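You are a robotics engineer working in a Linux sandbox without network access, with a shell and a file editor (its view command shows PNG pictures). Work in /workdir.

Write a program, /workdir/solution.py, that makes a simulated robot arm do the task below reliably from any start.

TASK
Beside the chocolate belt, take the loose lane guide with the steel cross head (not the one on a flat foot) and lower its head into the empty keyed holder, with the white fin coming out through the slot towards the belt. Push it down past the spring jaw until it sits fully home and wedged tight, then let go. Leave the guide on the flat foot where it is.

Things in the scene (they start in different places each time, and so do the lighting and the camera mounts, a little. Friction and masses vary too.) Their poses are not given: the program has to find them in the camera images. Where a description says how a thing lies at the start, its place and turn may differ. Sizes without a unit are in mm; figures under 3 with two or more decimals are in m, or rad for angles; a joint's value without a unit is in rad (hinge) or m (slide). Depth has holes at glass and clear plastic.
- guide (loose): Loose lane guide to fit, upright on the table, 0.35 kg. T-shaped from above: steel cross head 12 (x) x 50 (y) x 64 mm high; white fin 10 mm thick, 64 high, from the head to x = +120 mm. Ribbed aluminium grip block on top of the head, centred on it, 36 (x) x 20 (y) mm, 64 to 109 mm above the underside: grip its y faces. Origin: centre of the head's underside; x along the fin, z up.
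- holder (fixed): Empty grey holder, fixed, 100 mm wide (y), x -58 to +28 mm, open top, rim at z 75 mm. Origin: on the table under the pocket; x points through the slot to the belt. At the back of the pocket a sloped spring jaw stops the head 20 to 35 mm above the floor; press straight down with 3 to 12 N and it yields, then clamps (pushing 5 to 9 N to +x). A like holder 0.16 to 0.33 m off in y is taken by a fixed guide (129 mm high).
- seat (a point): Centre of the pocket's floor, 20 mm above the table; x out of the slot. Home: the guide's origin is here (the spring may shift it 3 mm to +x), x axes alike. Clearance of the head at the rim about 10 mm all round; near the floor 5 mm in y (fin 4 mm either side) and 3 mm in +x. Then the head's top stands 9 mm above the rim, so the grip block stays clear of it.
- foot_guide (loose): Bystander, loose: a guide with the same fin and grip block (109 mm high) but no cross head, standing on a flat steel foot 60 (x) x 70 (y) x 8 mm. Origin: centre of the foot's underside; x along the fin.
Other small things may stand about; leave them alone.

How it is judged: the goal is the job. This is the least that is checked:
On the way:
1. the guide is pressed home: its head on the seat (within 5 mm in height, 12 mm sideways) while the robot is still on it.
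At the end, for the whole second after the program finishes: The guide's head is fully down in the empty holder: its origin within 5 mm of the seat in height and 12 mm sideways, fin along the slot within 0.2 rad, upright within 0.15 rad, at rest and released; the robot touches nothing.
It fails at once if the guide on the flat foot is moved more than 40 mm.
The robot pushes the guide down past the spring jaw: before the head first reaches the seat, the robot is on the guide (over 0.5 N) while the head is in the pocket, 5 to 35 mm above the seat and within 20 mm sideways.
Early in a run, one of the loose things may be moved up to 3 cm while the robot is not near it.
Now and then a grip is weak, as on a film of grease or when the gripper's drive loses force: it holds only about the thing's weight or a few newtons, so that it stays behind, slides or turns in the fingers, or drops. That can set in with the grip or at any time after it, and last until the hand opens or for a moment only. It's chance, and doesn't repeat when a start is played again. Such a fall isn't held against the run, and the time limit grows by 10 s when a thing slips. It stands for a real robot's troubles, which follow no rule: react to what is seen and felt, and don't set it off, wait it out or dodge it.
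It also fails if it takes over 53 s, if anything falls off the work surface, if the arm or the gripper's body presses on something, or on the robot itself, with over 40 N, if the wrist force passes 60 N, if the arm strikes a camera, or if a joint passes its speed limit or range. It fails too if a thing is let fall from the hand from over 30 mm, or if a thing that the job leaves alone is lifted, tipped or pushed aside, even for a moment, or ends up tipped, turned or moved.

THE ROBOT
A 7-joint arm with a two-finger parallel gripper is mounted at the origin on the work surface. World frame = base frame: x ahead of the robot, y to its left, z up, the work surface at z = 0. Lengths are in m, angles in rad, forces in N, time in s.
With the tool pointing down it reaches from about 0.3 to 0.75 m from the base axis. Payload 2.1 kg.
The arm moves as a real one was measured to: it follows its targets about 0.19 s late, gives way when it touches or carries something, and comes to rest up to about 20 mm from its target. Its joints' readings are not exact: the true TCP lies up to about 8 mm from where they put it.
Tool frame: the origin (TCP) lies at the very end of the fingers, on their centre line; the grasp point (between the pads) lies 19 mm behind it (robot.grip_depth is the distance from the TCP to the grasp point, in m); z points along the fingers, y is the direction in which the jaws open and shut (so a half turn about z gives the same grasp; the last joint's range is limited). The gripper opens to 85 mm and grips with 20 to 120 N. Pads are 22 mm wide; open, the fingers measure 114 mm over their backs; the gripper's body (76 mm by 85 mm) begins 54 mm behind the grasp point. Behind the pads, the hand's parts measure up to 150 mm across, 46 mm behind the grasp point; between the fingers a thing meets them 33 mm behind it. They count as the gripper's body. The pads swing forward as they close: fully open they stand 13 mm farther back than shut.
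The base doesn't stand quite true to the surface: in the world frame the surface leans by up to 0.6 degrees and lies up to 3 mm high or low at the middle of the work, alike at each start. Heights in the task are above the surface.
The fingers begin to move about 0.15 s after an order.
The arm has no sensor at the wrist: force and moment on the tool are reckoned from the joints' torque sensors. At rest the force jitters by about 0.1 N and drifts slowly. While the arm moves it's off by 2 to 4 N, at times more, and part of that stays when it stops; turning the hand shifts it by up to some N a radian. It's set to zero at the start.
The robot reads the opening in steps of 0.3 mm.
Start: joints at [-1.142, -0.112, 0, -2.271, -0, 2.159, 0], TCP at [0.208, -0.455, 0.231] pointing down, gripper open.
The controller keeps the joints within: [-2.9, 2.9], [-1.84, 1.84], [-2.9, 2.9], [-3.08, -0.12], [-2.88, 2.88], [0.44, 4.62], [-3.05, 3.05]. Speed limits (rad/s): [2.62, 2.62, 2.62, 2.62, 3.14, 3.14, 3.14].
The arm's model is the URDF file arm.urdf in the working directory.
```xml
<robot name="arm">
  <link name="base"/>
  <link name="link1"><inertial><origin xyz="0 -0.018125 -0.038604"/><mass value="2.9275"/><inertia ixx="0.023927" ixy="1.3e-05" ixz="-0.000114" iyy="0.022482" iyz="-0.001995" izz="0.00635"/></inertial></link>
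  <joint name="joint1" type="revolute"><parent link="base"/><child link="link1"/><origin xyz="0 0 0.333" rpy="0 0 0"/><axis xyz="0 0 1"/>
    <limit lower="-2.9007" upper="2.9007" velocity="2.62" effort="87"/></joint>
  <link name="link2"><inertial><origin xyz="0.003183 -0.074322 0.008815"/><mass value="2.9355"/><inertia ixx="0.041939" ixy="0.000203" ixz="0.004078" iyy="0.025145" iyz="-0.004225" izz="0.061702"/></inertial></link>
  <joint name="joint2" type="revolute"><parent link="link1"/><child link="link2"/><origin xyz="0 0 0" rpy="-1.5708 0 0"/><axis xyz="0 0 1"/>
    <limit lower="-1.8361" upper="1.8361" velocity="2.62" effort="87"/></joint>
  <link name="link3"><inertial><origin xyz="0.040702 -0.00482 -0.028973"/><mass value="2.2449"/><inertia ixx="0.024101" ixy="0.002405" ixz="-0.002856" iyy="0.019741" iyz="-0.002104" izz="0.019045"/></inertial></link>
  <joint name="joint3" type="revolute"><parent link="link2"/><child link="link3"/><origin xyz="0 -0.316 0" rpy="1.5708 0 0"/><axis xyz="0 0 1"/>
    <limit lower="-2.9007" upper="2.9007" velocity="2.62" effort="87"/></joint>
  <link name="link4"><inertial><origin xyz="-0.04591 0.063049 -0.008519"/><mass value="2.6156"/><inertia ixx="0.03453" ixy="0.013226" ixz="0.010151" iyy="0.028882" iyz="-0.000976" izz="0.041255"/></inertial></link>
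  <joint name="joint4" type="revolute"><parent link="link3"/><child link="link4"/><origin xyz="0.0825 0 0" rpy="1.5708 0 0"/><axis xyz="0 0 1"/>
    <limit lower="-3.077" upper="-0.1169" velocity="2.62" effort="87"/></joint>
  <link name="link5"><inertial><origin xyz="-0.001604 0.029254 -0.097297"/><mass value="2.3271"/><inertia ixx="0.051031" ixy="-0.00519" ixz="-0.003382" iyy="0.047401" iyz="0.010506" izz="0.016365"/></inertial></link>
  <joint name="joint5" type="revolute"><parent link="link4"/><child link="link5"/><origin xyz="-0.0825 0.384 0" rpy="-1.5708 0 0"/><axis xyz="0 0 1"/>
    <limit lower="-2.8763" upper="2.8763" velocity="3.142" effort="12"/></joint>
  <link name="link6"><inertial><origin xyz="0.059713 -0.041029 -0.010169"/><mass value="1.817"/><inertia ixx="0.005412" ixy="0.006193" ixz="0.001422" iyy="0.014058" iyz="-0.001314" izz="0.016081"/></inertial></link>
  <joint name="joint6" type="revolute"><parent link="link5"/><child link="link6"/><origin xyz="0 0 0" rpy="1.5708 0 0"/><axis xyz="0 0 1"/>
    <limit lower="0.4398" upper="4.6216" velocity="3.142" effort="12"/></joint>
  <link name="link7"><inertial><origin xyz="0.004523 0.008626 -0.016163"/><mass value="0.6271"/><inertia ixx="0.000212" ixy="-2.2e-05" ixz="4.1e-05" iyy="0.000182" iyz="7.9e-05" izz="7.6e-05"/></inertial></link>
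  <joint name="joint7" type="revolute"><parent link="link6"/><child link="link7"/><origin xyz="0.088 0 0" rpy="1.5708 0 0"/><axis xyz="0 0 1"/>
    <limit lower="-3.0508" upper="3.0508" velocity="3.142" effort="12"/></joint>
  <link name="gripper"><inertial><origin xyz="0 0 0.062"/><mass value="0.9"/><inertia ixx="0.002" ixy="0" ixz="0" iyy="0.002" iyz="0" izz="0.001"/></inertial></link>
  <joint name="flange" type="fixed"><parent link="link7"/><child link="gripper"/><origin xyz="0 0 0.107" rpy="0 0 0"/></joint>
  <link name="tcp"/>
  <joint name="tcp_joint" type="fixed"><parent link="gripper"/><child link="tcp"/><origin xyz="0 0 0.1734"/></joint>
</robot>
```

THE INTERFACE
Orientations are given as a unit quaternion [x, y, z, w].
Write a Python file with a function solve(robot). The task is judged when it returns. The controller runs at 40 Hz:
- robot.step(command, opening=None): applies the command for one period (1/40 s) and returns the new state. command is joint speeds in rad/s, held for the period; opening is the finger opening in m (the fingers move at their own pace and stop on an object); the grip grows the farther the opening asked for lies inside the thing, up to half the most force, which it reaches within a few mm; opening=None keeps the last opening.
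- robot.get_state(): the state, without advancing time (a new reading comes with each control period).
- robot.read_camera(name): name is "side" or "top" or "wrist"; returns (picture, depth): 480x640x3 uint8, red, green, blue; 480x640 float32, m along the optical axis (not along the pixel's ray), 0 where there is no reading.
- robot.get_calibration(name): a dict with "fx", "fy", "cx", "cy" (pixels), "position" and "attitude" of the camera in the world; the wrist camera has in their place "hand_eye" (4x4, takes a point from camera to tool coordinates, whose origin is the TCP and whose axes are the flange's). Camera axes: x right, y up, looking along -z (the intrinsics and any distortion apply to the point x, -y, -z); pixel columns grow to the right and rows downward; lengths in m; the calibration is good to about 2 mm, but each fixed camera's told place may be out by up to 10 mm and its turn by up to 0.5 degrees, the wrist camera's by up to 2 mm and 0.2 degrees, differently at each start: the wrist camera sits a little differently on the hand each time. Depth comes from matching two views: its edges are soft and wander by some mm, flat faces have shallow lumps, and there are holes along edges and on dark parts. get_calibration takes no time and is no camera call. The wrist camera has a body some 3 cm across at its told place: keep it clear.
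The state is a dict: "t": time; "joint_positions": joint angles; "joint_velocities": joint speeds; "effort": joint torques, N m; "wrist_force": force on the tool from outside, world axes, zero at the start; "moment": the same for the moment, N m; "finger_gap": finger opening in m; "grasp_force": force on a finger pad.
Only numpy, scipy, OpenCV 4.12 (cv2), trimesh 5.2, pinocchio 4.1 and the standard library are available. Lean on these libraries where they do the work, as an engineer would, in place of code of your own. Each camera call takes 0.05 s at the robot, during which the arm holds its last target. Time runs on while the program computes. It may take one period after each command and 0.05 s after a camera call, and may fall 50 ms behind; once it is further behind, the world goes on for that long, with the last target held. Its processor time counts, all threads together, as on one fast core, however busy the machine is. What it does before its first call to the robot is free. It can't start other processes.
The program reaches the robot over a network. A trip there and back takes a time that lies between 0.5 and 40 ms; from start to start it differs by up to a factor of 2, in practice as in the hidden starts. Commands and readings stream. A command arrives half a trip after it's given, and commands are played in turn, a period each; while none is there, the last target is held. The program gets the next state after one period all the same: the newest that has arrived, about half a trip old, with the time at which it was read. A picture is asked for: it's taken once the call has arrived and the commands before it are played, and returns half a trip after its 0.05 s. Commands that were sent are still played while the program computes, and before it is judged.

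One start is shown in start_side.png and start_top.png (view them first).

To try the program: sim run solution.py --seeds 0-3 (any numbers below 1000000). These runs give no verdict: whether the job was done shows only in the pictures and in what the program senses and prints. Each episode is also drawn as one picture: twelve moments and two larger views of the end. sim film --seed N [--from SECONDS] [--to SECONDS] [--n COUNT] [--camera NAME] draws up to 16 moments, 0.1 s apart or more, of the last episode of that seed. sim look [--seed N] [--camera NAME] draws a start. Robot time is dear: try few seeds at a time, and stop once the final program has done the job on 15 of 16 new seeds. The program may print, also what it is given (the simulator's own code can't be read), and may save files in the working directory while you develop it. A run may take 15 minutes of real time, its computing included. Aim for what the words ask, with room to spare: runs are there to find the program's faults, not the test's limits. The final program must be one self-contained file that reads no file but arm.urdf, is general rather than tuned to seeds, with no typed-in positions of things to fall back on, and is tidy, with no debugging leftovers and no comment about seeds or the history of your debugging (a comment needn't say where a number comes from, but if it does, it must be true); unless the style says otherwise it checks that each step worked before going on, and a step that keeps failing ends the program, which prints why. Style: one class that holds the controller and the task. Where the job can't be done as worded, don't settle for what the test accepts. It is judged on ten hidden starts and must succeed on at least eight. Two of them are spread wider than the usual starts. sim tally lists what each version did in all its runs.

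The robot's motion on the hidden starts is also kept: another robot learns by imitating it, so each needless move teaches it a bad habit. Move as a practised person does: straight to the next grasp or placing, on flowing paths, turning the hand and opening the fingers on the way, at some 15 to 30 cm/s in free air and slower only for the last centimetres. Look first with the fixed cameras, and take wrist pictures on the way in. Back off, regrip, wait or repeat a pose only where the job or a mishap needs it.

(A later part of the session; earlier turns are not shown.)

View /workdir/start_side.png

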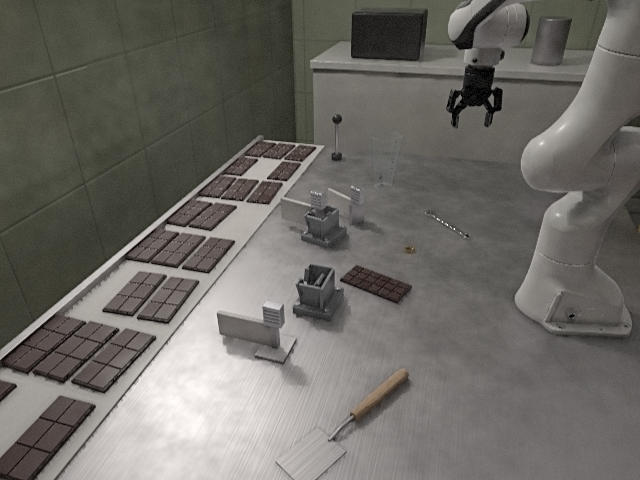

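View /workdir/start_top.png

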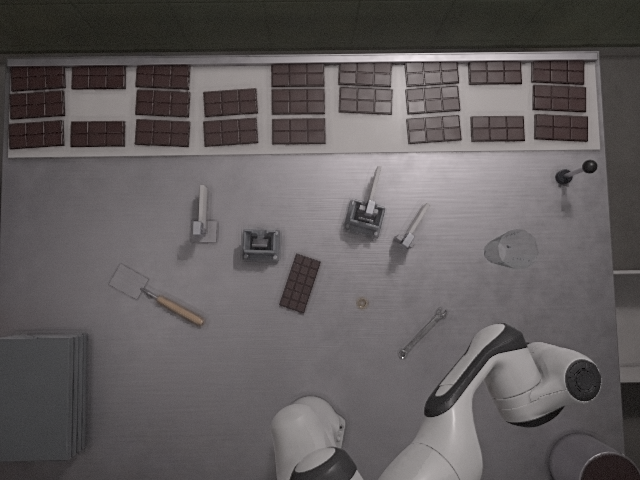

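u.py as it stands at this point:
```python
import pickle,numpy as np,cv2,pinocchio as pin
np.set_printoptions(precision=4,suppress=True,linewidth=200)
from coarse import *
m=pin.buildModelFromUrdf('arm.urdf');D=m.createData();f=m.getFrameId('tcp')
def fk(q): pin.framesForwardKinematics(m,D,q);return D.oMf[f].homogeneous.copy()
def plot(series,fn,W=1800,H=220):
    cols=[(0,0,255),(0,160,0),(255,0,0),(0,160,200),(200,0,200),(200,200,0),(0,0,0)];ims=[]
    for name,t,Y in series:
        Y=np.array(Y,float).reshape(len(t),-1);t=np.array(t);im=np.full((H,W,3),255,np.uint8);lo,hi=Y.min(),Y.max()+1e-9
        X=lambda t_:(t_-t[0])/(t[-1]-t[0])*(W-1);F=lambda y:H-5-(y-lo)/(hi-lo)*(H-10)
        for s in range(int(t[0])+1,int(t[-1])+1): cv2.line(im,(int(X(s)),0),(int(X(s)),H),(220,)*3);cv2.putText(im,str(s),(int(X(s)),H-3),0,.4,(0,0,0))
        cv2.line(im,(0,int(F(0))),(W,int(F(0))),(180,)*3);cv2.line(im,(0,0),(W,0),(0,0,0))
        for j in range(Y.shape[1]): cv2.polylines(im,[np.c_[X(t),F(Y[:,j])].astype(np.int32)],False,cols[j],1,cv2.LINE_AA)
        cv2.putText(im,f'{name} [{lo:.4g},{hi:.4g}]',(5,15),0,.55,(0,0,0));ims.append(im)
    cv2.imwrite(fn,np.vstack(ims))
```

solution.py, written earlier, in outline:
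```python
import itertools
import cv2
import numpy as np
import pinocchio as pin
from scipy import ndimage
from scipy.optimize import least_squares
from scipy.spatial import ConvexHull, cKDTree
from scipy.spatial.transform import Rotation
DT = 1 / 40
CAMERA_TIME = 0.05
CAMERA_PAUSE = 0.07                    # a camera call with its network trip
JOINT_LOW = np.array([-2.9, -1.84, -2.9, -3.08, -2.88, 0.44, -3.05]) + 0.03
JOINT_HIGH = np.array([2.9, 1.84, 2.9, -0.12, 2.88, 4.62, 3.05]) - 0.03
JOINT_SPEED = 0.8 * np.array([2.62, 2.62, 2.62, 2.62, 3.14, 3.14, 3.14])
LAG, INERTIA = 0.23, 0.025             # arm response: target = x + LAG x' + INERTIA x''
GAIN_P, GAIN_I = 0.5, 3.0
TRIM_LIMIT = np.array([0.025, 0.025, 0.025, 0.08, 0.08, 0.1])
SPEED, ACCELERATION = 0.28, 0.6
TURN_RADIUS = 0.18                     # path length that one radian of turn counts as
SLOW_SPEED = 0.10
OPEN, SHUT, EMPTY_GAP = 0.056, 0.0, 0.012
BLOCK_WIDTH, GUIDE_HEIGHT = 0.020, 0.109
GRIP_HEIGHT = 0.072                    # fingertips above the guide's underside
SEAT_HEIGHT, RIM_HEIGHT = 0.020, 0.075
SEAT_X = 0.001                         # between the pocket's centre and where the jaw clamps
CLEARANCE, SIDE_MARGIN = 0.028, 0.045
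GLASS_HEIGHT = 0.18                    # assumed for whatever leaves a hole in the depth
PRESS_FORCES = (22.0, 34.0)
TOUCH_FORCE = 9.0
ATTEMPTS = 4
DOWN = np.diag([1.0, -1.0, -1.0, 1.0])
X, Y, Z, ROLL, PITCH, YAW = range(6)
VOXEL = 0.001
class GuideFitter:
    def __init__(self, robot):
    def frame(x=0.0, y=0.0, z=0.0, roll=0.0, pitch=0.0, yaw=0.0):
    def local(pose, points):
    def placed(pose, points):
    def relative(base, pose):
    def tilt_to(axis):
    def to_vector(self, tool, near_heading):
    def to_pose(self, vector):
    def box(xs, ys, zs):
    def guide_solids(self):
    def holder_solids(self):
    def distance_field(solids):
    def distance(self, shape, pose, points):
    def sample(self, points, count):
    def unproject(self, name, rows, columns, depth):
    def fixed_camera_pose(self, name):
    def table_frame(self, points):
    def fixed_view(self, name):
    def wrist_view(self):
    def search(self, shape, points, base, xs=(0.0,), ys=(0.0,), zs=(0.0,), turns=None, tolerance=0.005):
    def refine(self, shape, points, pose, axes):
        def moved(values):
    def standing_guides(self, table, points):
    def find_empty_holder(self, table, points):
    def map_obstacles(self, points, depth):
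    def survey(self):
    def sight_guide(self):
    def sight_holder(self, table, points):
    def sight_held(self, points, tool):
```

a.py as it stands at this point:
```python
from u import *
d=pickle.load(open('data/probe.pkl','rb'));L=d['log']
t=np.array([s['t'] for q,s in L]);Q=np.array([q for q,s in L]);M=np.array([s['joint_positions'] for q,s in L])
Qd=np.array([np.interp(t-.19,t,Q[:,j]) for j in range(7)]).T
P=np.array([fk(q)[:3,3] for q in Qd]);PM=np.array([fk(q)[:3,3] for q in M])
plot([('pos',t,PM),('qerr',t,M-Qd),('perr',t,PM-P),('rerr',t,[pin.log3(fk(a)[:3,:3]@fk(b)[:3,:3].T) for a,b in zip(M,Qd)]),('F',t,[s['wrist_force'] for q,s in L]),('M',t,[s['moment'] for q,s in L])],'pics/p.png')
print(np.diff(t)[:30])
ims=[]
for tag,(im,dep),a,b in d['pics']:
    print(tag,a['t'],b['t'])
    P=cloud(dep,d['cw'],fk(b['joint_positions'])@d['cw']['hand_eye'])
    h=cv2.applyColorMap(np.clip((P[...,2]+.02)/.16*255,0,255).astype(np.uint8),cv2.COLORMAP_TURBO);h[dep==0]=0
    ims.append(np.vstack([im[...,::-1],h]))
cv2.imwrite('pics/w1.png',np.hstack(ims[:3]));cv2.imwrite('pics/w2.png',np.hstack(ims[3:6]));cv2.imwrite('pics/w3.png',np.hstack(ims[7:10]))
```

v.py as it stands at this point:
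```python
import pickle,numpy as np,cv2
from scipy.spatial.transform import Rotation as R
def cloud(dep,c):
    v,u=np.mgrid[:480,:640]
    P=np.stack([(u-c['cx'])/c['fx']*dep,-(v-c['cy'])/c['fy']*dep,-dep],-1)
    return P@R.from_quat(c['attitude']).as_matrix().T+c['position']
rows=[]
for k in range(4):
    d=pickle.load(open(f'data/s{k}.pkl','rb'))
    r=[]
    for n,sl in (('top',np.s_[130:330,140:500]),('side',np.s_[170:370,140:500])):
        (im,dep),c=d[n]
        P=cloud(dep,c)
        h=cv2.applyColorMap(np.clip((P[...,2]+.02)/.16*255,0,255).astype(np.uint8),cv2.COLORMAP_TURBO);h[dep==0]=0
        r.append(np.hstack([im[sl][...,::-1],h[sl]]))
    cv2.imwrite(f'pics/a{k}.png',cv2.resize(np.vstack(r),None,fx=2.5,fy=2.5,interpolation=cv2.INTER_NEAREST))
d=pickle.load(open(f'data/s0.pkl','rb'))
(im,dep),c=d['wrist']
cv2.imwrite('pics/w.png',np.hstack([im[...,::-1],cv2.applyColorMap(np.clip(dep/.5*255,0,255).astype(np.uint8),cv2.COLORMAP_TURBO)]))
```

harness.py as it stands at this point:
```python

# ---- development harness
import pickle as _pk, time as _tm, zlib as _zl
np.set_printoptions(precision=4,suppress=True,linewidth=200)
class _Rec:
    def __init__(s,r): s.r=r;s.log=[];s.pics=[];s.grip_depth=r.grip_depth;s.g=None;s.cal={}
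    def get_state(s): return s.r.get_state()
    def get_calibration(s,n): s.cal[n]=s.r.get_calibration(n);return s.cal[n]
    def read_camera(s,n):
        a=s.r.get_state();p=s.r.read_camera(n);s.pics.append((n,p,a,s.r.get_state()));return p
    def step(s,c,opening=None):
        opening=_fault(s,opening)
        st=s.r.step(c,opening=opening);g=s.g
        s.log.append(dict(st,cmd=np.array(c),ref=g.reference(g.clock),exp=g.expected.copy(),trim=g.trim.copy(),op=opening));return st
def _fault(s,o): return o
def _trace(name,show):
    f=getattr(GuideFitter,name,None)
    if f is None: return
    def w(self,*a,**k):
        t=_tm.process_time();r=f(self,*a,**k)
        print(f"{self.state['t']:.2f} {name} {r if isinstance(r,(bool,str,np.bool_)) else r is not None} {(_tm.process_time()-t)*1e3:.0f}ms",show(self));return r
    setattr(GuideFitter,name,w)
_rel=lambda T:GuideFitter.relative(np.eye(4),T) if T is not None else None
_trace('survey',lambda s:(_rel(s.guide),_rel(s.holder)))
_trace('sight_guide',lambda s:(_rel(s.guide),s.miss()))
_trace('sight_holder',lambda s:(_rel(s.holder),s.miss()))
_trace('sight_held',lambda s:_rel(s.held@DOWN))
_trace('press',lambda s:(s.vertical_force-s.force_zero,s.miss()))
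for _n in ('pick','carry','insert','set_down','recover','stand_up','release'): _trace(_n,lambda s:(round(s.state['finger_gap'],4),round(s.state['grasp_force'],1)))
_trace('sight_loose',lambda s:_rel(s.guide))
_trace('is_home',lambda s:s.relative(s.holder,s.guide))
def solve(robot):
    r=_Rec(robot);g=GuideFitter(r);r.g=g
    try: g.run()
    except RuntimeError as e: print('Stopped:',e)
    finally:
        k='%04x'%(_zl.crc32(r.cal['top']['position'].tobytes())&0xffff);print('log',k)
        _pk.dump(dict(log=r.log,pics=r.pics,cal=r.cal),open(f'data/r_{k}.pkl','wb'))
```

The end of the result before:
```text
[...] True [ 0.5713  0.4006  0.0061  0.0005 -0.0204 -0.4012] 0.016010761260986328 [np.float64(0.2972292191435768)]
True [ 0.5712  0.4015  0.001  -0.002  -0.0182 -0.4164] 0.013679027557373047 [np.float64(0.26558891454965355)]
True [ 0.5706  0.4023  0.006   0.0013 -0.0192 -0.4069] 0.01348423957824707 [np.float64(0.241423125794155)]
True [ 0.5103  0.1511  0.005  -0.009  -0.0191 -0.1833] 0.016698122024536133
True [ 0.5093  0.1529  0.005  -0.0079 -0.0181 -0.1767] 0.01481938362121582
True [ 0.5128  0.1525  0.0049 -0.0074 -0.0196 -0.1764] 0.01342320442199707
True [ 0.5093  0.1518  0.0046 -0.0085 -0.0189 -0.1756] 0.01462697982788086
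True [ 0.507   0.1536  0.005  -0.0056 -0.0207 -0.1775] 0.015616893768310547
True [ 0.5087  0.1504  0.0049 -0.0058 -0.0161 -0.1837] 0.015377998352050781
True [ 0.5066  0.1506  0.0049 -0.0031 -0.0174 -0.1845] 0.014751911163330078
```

```bash
cd /workdir; cat solution.py harness.py > dev.py; sim run dev.py --seeds 0-1
```

```text
seed 0: ran (9.95 s, 0.08 s of it while the program computed)
  peaks (forces smoothed over 0.04 s; joint_speed as a share of its limit): {'wrist_N': 2.95, 'joint_speed': 0.42}
  printed:
    0.00 survey False 85ms (array([ 0.5662,  0.4227,  0.0009, -0.0022,  0.0019, -0.4354]), array([ 0.5039,  0.1534,  0.0014, -0.0018,  0.0022, -0.2485]))
    3.77 sight_guide True 21ms (array([ 0.5722,  0.4026,  0.0052,  0.0006, -0.0211, -0.4048]), array([ 0.0216,  0.0557, -0.0913, -0.0087, -0.0065,  0.0426]))
    4.34 sight_guide True 20ms (array([ 0.5704,  0.4028,  0.006 ,  0.0021, -0.0211, -0.407 ]), array([-0.0083, -0.0017, -0.004 ,  0.0064, -0.0224,  0.0377]))
    4.83 sight_guide True 21ms (array([ 0.5709,  0.4035,  0.0054,  0.0019, -0.0199, -0.4246]), array([-0.0035, -0.0048, -0.0028,  0.0114,  0.0075, -0.0003]))
    6.21 pick True 340ms (0.0195, 50.1)
    pick True
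    6.81 sight_held True 16ms [-0.0163 -0.      0.069  -0.      0.004   0.    ]
    home False
    6.90 press False 0ms (np.float64(0.0), array([-0.0708, -0.2519,  0.0323,  0.0015,  0.0294,  0.1783]))
    6.95 sight_held True 12ms [-0.014   0.      0.0992  0.      0.0503  0.    ]
    6.95 sight_holder False 4ms (array([ 0.5039,  0.1534,  0.0014, -0.0018,  0.0022, -0.2485]), array([-0.0702, -0.2521,  0.0158,  0.0001,  0.0315,  0.1774]))
    False [-0.0045  0.2649  0.0604  0.0129 -0.0789 -0.1782]
    log c7c0
seed 1: ran (12.88 s, 0.08 s of it while the program computed)
  peaks (forces smoothed over 0.04 s; joint_speed as a share of its limit): {'wrist_N': 16.14, 'joint_speed': 0.46}
  printed:
    0.00 survey False 88ms (array([ 0.589 , -0.3359, -0.0117,  0.0008,  0.0091, -2.3365]), array([ 0.5952, -0.0481, -0.0099,  0.0048, -0.0078,  0.1614]))
    1.77 sight_guide True 23ms (array([ 0.5917, -0.3581,  0.007 ,  0.0178, -0.0113, -2.3004]), array([ 0.0624,  0.0138, -0.1057, -0.0079,  0.0062, -0.2088]))
    2.33 sight_guide True 23ms (array([ 0.5939, -0.3564,  0.0078,  0.0185, -0.0103, -2.2954]), array([ 0.0046,  0.    , -0.0168, -0.0195, -0.0181,  0.0177]))
    2.58 sight_guide True 29ms (array([ 0.6166, -0.3659,  0.0078,  0.0191, -0.0099, -2.2992]), array([-0.    ,  0.0049,  0.0044, -0.0104, -0.0088,  0.0204]))
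    3.17 sight_guide True 21ms (array([ 0.6167, -0.3662,  0.0073,  0.018 , -0.0109, -2.2915]), array([ 0.0049,  0.002 , -0.0033,  0.0116,  0.0129,  0.0107]))
    4.58 pick True 293ms (0.0195, 60.1)
    pick True
    5.18 sight_held True 4ms [-0.0007  0.      0.0702  0.     -0.0068  0.    ]
    6.68 sight_held True 4ms [-0.0009  0.      0.0702  0.     -0.0078  0.    ]
    6.68 sight_holder True 8ms (array([ 0.604 , -0.0668,  0.0057, -0.0193, -0.0098,  0.194 ]), array([-0.0019,  0.0612,  0.0107, -0.0005, -0.0102,  0.5103]))
    7.01 sight_held True 7ms [-0.0009  0.      0.0702  0.     -0.007   0.    ]
    7.01 sight_holder True 8ms (array([ 0.6055, -0.0667,  0.006 , -0.0188, -0.0115,  0.1914]), array([ 0.0051, -0.0017,  0.0096, -0.0145, -0.0067,  0.1214]))
    7.31 sight_held True 4ms [-0.0009  0.      0.0702  0.     -0.0071  0.    ]
    7.31 sight_holder True 8ms (array([ 0.6053, -0.0666,  0.006 , -0.0193, -0.0105,  0.1922]), array([ 0.0056, -0.0023,  0.0003, -0.0004,  0.0058, -0.004 ]))
    7.62 sight_held True 4ms [-0.0008  0.      0.0702  0.     -0.0065  0.    ]
    7.62 sight_holder True 8ms (array([ 0.6055, -0.0661,  0.0061, -0.0185, -0.011 ,  0.1902]), array([ 0.0064,  0.0035,  0.0014,  0.0069,  0.0038, -0.0131]))
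    7.87 sight_held True 4ms [-0.0008  0.      0.0702  0.     -0.0051  0.    ]
    7.87 sight_holder True 8ms (array([ 0.6051, -0.0665,  0.0061, -0.0183, -0.0107,  0.1973]), array([ 0.0029, -0.0019, -0.0009,  0.0126,  0.0095, -0.0262]))
    home True
    9.87 press False 130ms (np.float64(20.16334184793201), array([-0.0018, -0.0016, -0.0298, -0.0008,  0.0067, -0.0013]))
    9.92 sight_held True 4ms [-0.0013  0.      0.0701  0.     -0.0125  0.    ]
    9.92 sight_holder True 7ms (array([ 0.6049, -0.0643,  0.0056, -0.0167, -0.0103,  0.1933]), array([-0.0018, -0.0016, -0.0298, -0.0008,  0.0066, -0.0012]))
    True [ 0.0018  0.0006  0.02   -0.002   0.0003  0.0052]
    log 7eb6
seed 0 drawn, picture: /workdir/pics/film_7_0.png
seed 1 drawn, picture: /workdir/pics/film_7_1.png
2 run
```

```bash
cd /workdir; cat > pl.py <<'E'
from u import *
import sys
d=pickle.load(open(f'data/r_{sys.argv[1]}.pkl','rb'));L=d['log']
t=np.array([s['t'] for s in L]);g=lambda k:np.array([s[k] for s in L])
T=[fk(s['joint_positions']) for s in L];P=np.array([x[:3,3] for x in T]);V=np.gradient(P,t,axis=0)
import solution as S
tv=lambda x,h:S.GuideFitter.to_vector(S.GuideFitter,x,h)
A=np.array([tv(x,e[5]) for x,e in zip(T,g('exp'))]);E=A-g('exp')
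plot([('z ref/act',t,np.c_[g('ref')[:,2],P[:,2]]),('vel',t,np.c_[V,np.linalg.norm(V,axis=1)]),('perr',t,E[:,:3]),('rerr',t,E[:,3:]),('trim',t,g('trim')[:,:3]),('F',t,g('wrist_force')),('gap,grasp',t,np.c_[g('finger_gap')*1000,g('grasp_force')])],'pics/p.png',H=190)
ims=[]
for n,(im,dep),a,b in d['pics']:
    if n=='wrist':
        im=im[...,::-1].copy();cv2.putText(im,'%.2f'%b['t'],(10,30),0,1,(0,255,255),2);ims.append(cv2.resize(im,(400,300)))
while len(ims)%5: ims.append(ims[0]*0)
cv2.imwrite('pics/w.png',np.vstack([np.hstack(ims[i:i+5]) for i in range(0,len(ims),5)]))
E
python3 pl.py c7c0; cp pics/p.png pics/p0.png; cp pics/w.png pics/w0.png; python3 pl.py 7eb6
```

View /workdir/pics/p0.png

View /workdir/pics/w0.png

View /workdir/pics/p.png

View /workdir/pics/w.png

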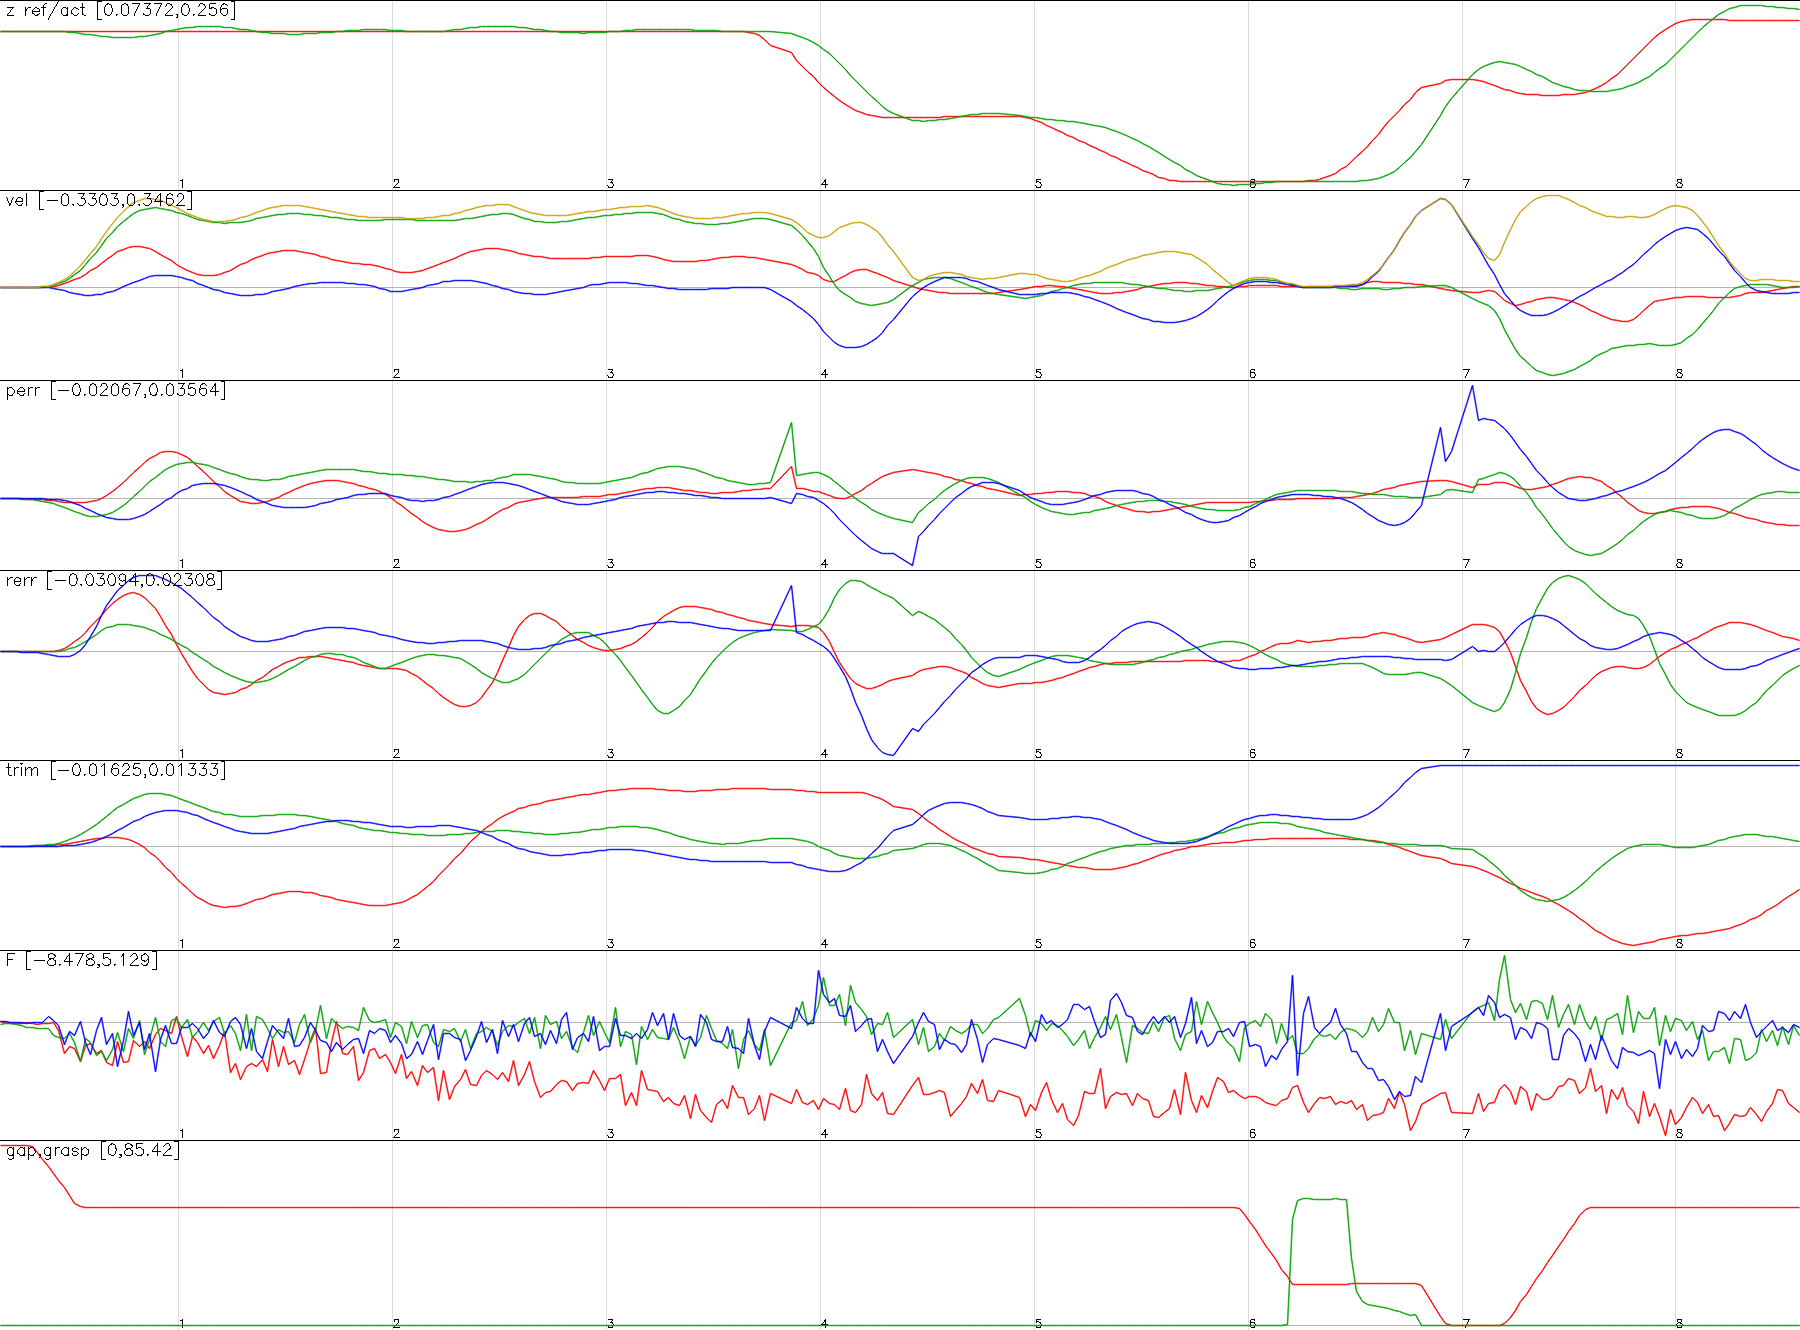

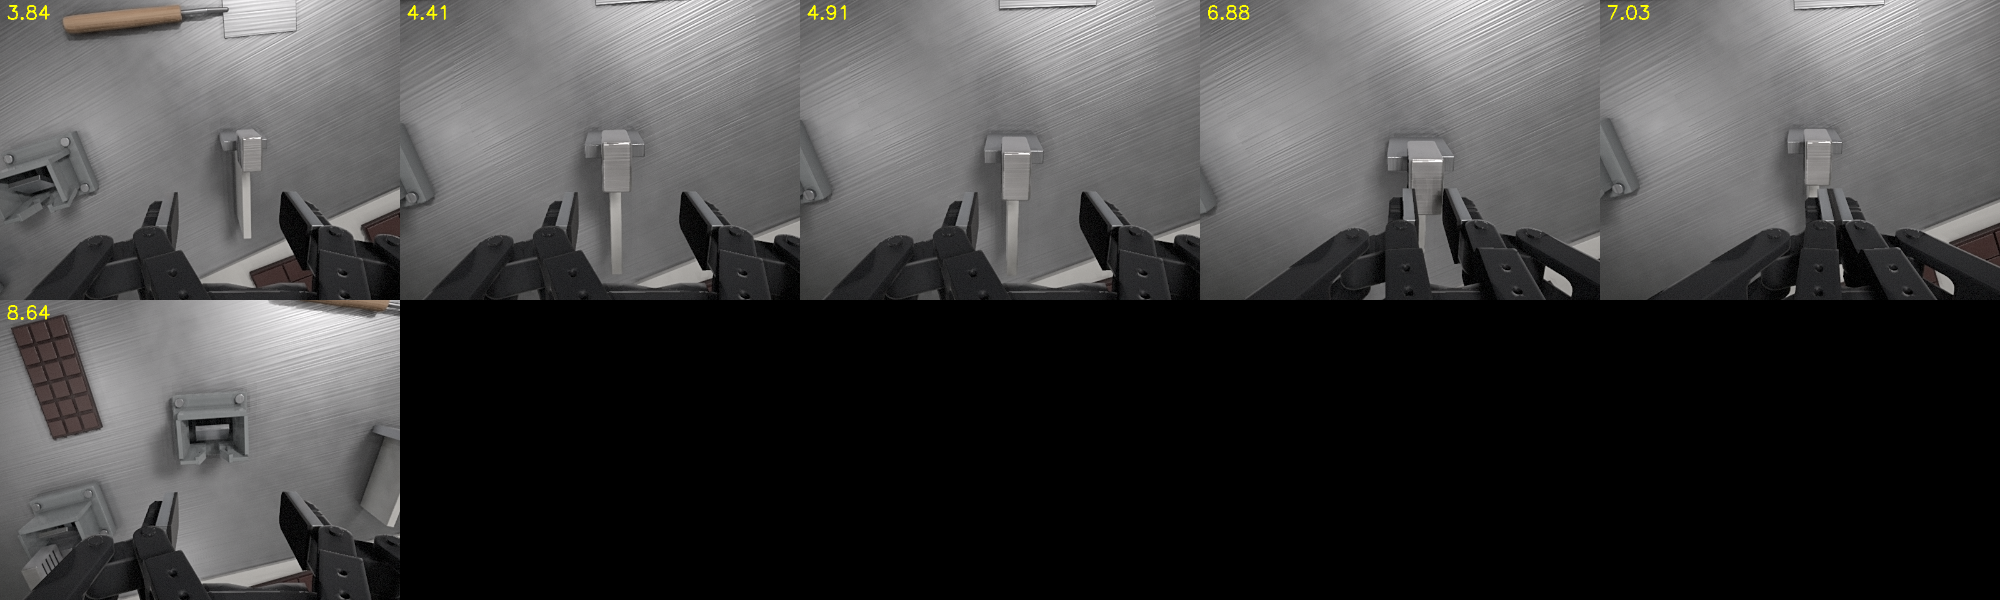

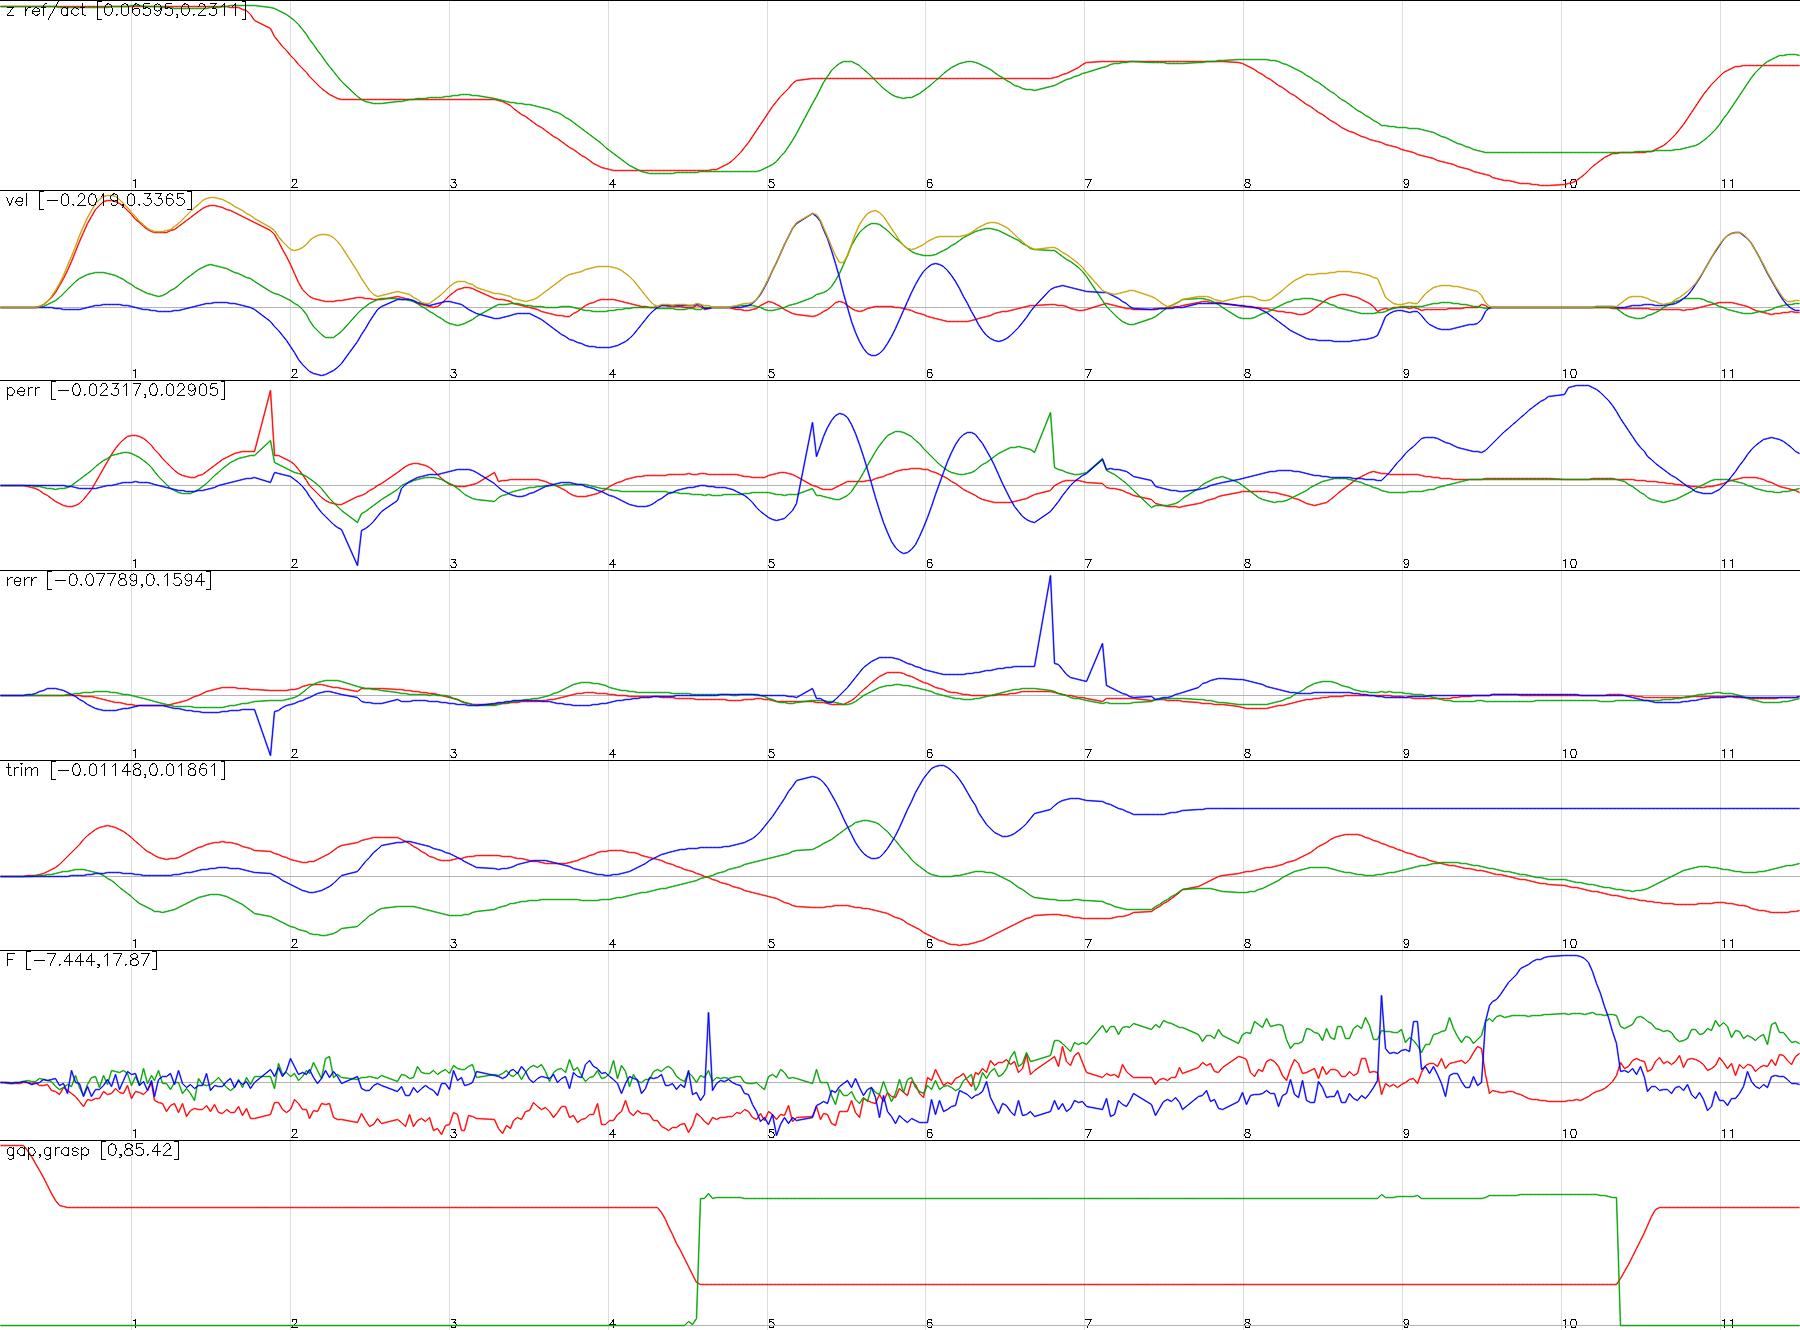

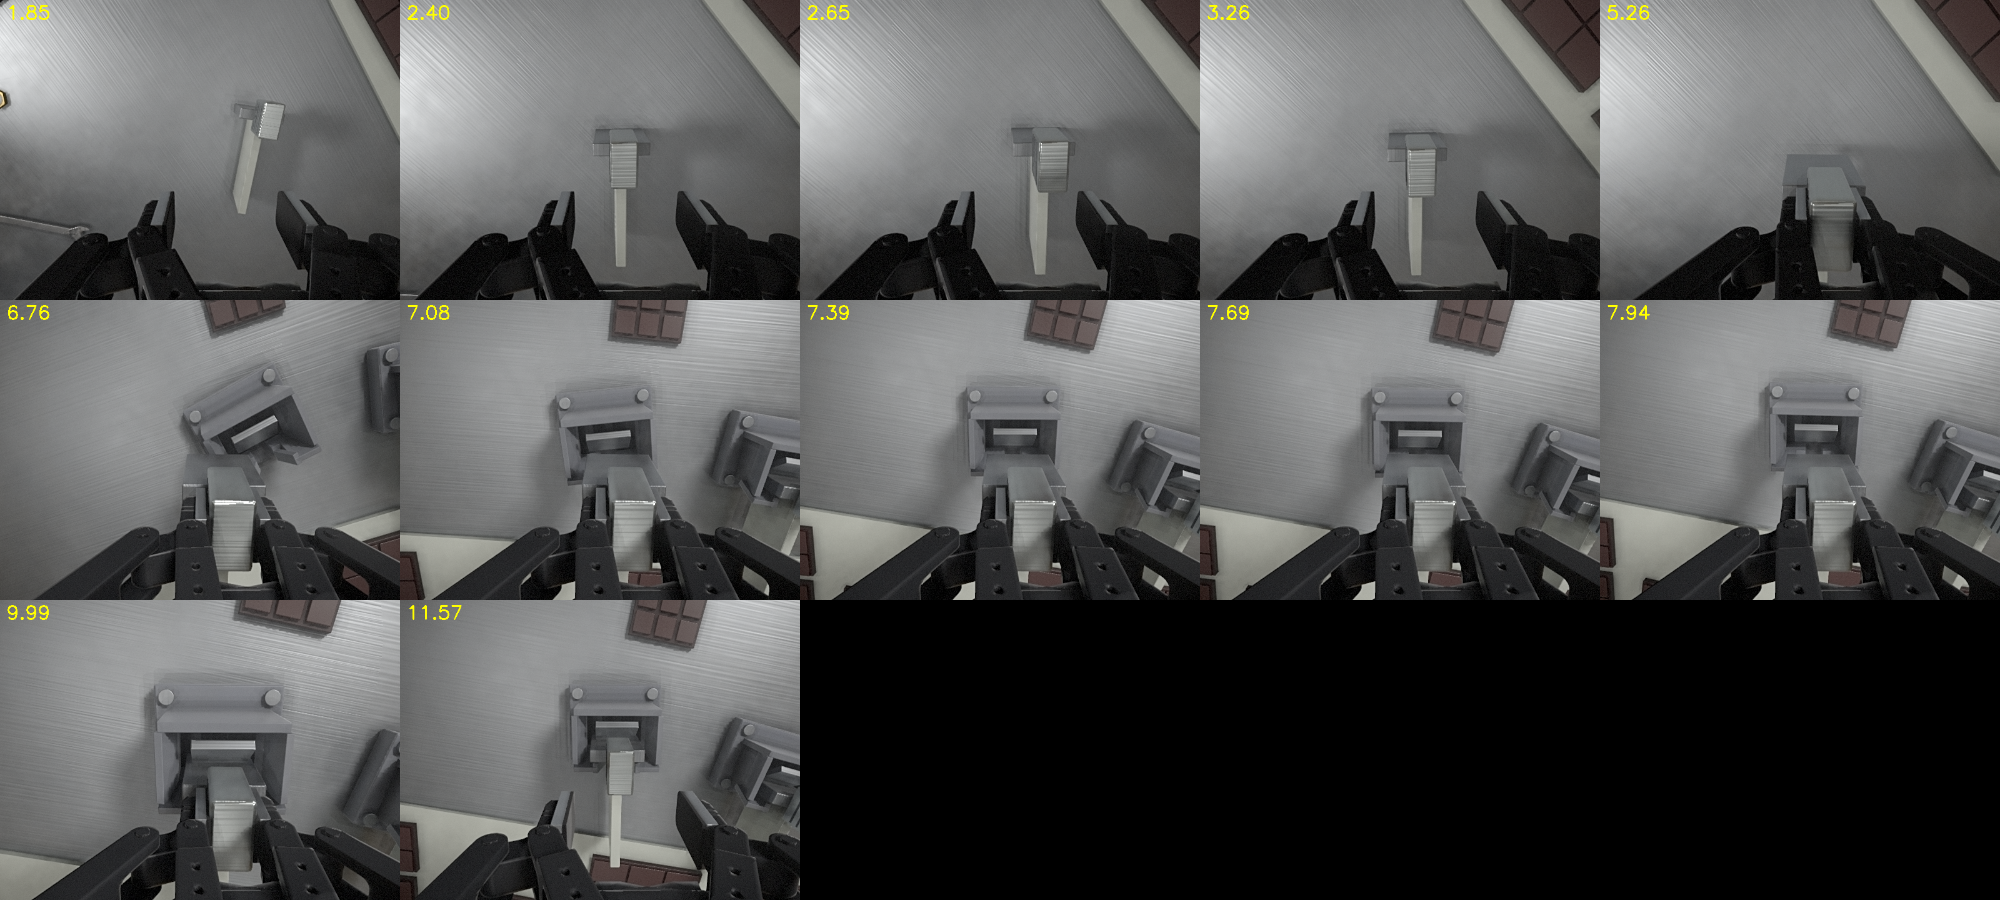

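```bash
cd /workdir; cat > plant.py <<'E'
from u import *
from scipy.optimize import least_squares
P0=np.r_[[40,30,50,25,35,25,10],[4,6,5,5,3,2,1],[400,15,37,2],[.8,.8,.8,.8,.4,.4,.2],[.3,.1],.03]
def pstep(p,q,v,qt,h,load=0.):
    J=pin.computeFrameJacobian(m,D,q,m.getFrameId('gripper') if 0 else GF,pin.LOCAL_WORLD_ALIGNED)
    K=np.diag(p[:7])+J.T@(np.repeat(p[14:16],3)[:,None]*J);B=np.diag(p[7:14])+J.T@(np.repeat(p[16:18],3)[:,None]*J)
    M=pin.crba(m,D,q)+np.diag(np.repeat(p[25:27],(4,3)))
    tau=K@(qt-q)+J[2]*load
    A=M+h*B;b=M@v+h*tau;fr=p[18:25];vn=v
    for _ in range(3): vn=np.linalg.solve(A+np.diag(h*fr/np.sqrt(vn*vn+4e-6)),b)
    return q+h*vn,vn
GF=m.getFrameId('gripper')
def sets():
    d=pickle.load(open('data/probe.pkl','rb'));L=[l for l in d['log'] if l[1]['t']<16]
    out=[(np.array([s['t'] for q,s in L]),np.array([q for q,s in L]),np.array([s['joint_positions'] for q,s in L]),np.zeros(len(L)))]
    for k,te,tl in (('c7c0',6.1,99),('7eb6',8.7,4.85)):
        L=[s for s in pickle.load(open(f'data/r_{k}.pkl','rb'))['log'] if s['t']<te];t=np.array([s['t'] for s in L])
        out.append((t,L[0]['joint_positions']+np.cumsum([s['cmd'] for s in L],0)/40,np.array([s['joint_positions'] for s in L]),-3.4*(t>tl)))
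    return out
def sim(p,t,Q,M,ld):
    h=.0125;ts=np.arange(t[0],t[-1]+h,h);idx=lambda:0
    tt=np.c_[t-.025,t].ravel()+np.tile([1e-6,0],len(t));QQ=np.stack([np.r_[Q[:1],Q[:-1]],Q],1).reshape(-1,7)
    Qt=np.array([np.interp(ts-p[27]+.025,tt,QQ[:,j]) for j in range(7)]).T;l=np.interp(ts,t,ld)
    q=M[0].copy();v=np.zeros(7);o=[]
    for i in range(len(ts)): o.append(q);q,v=pstep(p,q,v,Qt[i],h,l[i])
    o=np.array(o);return np.array([np.interp(t,ts,o[:,j]) for j in range(7)]).T
if __name__=='__main__':
    S=sets()
    def res(x):
        r=[]
        for s in S:
            o=sim(P0*np.exp(x),*s);r+=[(o-s[2])[::2].ravel(),3*np.array([fk(a)[:3,3]-fk(b)[:3,3] for a,b in zip(o[::2],s[2][::2])]).ravel()]
        return np.r_[np.concatenate(r),.01*x]
    print(np.std(res(P0*0)))
    s=least_squares(res,P0*0,max_nfev=14,diff_step=None);p=P0*np.exp(s.x);print(np.std(s.fun));print(p[:7],p[7:14],p[14:18],p[18:25],p[25:],sep='\n');np.save('data/plant.npy',p)
    for s in S:
        o=sim(p,*s);print(np.std([fk(a)[:3,3]-fk(b)[:3,3] for a,b in zip(o,s[2])],0),np.std(o-s[2],0))
E
time OMP_NUM_THREADS=1 python3 plant.py
```

```text
0.03230879041027755
0.006273916998633686
[33.4424 20.8769 68.8058 13.5903 25.3132 17.9094 18.0491]
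[ 5.1083  4.8486 12.9005  3.8034  2.1083  2.3321  2.495 ]
[339.15    14.3137  37.8001   2.447 ]
[0.9194 1.0249 0.4785 0.6921 0.6908 0.3914 0.7708]
[0.0464 0.1089 0.0865]
[0.0015 0.0012 0.0013] [0.0051 0.0034 0.0052 0.0024 0.0033 0.0048 0.0033]
[0.0012 0.0009 0.0012] [0.0023 0.0032 0.0037 0.0038 0.0016 0.0059 0.0028]
[0.0017 0.0018 0.0017] [0.0019 0.0032 0.0026 0.0032 0.0015 0.0045 0.0042]

real	0m46.597s
user	0m46.450s
sys	0m0.075s
```

```bash
cd /workdir; cat > tune.py <<'E'
from plant import *
import solution as S, sys
p=np.load('data/plant.npy');cal=pickle.load(open('data/r_7eb6.pkl','rb'))['cal']
class Sim:
    grip_depth=.0187
    def __init__(s): s.q=np.array([-1.142,-.1078,0,-2.271,0,2.159,0]);s.v=np.zeros(7);s.qt=s.q.copy();s.t=0;s.load=0;s.buf=[s.qt.copy()]*5;s.log=[]
    def get_calibration(s,n): return cal[n]
    def get_state(s): return dict(t=s.t,joint_positions=s.q.copy(),joint_velocities=s.v.copy(),wrist_force=np.zeros(3),finger_gap=.02,grasp_force=60)
    def step(s,c,opening=None):
        for i in range(2):
            s.qt=s.qt+c*.0125;s.buf.append(s.qt);s.q,s.v=pstep(p,s.q,s.v,s.buf.pop(0),.0125,s.load)
        s.t+=.025;s.log.append((s.t,fk(s.q)[:3,3],s.g.reference(s.g.clock),s.g.expected.copy()));return s.get_state()
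S.GuideFitter.distance_field=staticmethod(lambda s:None)
def trial(gx,gy,ga,hx,hy):
    r=Sim();g=S.GuideFitter(r);r.g=g;g.obstacles=np.array([[hx,hy,.075],[.55,0,.13]]);E=[]
    g.guide=g.frame(gx,gy,yaw=ga);g.transfer(g.grip_pose(.065),g.box((0,),(0,),(0,)),0)
    g.proceed(g.time_left()-.25);g.steer(g.grip_pose(),.1);g.follow(lambda:g.tool[2,3]<.115);E.append(g.miss());g.proceed(g.time_left()+.3);E.append(g.miss());g.proceed(.3)
    g.held=g.frame(z=.072)@S.DOWN;r.load=-3.4;g.holder=g.frame(hx,hy);
    if hasattr(S,'WEIGHT'): pass
    g.transfer(g.pocket_pose(.103),g.box((0,.12),(0,),(0,)),.072);g.proceed(g.time_left()-.1);g.steer(g.pocket_pose(.04),.1);g.follow(lambda:g.tool[2,3]<.15);E.append(g.miss());g.proceed(g.time_left()+.3);E.append(g.miss())
    return np.array(E),r.log
cases=[(.57,.4,-.4,.5,.15),(.59,-.35,-2.3,.6,-.06),(.45,-.3,2.2,.55,.2),(.5,.35,1.5,.62,-.18)]
def ev(show=False):
    R_=[trial(*c) for c in cases];E=np.array([e for e,l in R_]);jerk=0;err=0
    for e,l in R_:
        P=np.array([x[1] for x in l]);jerk+=np.linalg.norm(np.diff(P,2,axis=0),axis=1).sum()*40;err=max(err,abs(P-np.array([x[3][:3] for x in l])).max())
    if show:
        o=[]
        for e,l in R_[:3]:
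            t=[x[0] for x in l];P=np.array([x[1] for x in l]);o+=[('v',t,np.gradient(P,axis=0)*40),('e',t,P-np.array([x[3][:3] for x in l]))]
        plot(o,'pics/p.png',H=200)
    return np.linalg.norm(E[:,:,:2],axis=2).max(0)*1e3,abs(E[:,1::2,2]).max(0)*1e3,abs(E[:,:,3:]).max(),round(jerk,2),round(err*1e3,1)
if __name__=='__main__':
  for lag,ine in ((.23,.025),(.2,.025)):
    for P_,I in ((.5,3),(0,0),(0,1),(0,2),(.3,1.5),(.3,2)):
        S.GAIN_P,S.GAIN_I,S.LAG,S.INERTIA=P_,I,lag,ine;print(lag,P_,I,*ev())
E
OMP_NUM_THREADS=1 python3 tune.py
```

```text
0.23 0.5 3 [4.1798 1.8283 5.6644 2.1377] [3.3494 1.4997] 0.018762469143911057 11.98 20.8
0.23 0 0 [3.1986 3.5368 5.2657 5.458 ] [1.5343 7.9156] 0.02778122324606258 9.54 19.0
0.23 0 1 [7.9084 6.4687 9.4332 6.858 ] [1.1986 1.2515] 0.024629933629619002 10.24 17.5
0.23 0 2 [8.9503 3.463  8.4002 3.9381] [1.6006 3.1877] 0.01803038904287956 11.01 19.0
0.23 0.3 1.5 [6.2338 4.0387 7.6332 4.8373] [0.7013 1.3161] 0.014031995777272616 10.71 16.8
0.23 0.3 2 [6.3162 3.1414 6.9003 4.0921] [1.001  1.5852] 0.013309795301595316 11.04 18.7
0.2 0.5 3 [7.9451 2.3207 5.5494 1.3883] [5.7227 3.8958] 0.03865188448035706 11.71 17.0
0.2 0 0 [3.1986 3.5368 5.2657 5.458 ] [1.5343 7.9156] 0.02778122324606258 9.54 14.0
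0.2 0 1 [ 9.6406  7.5801 12.0506  8.4913] [2.5423 2.5337] 0.03230399601869349 10.25 14.8
0.2 0 2 [11.7862  2.9991 10.0668  4.6085] [2.567  5.3453] 0.04026055191494998 10.84 14.8
0.2 0.3 1.5 [9.7131 4.0755 9.2679 4.3715] [3.2454 3.1965] 0.03372252802439657 10.63 12.0
0.2 0.3 2 [9.7894 2.8591 8.3866 3.3305] [3.6862 3.8542] 0.037536294664547554 10.89 14.4
```

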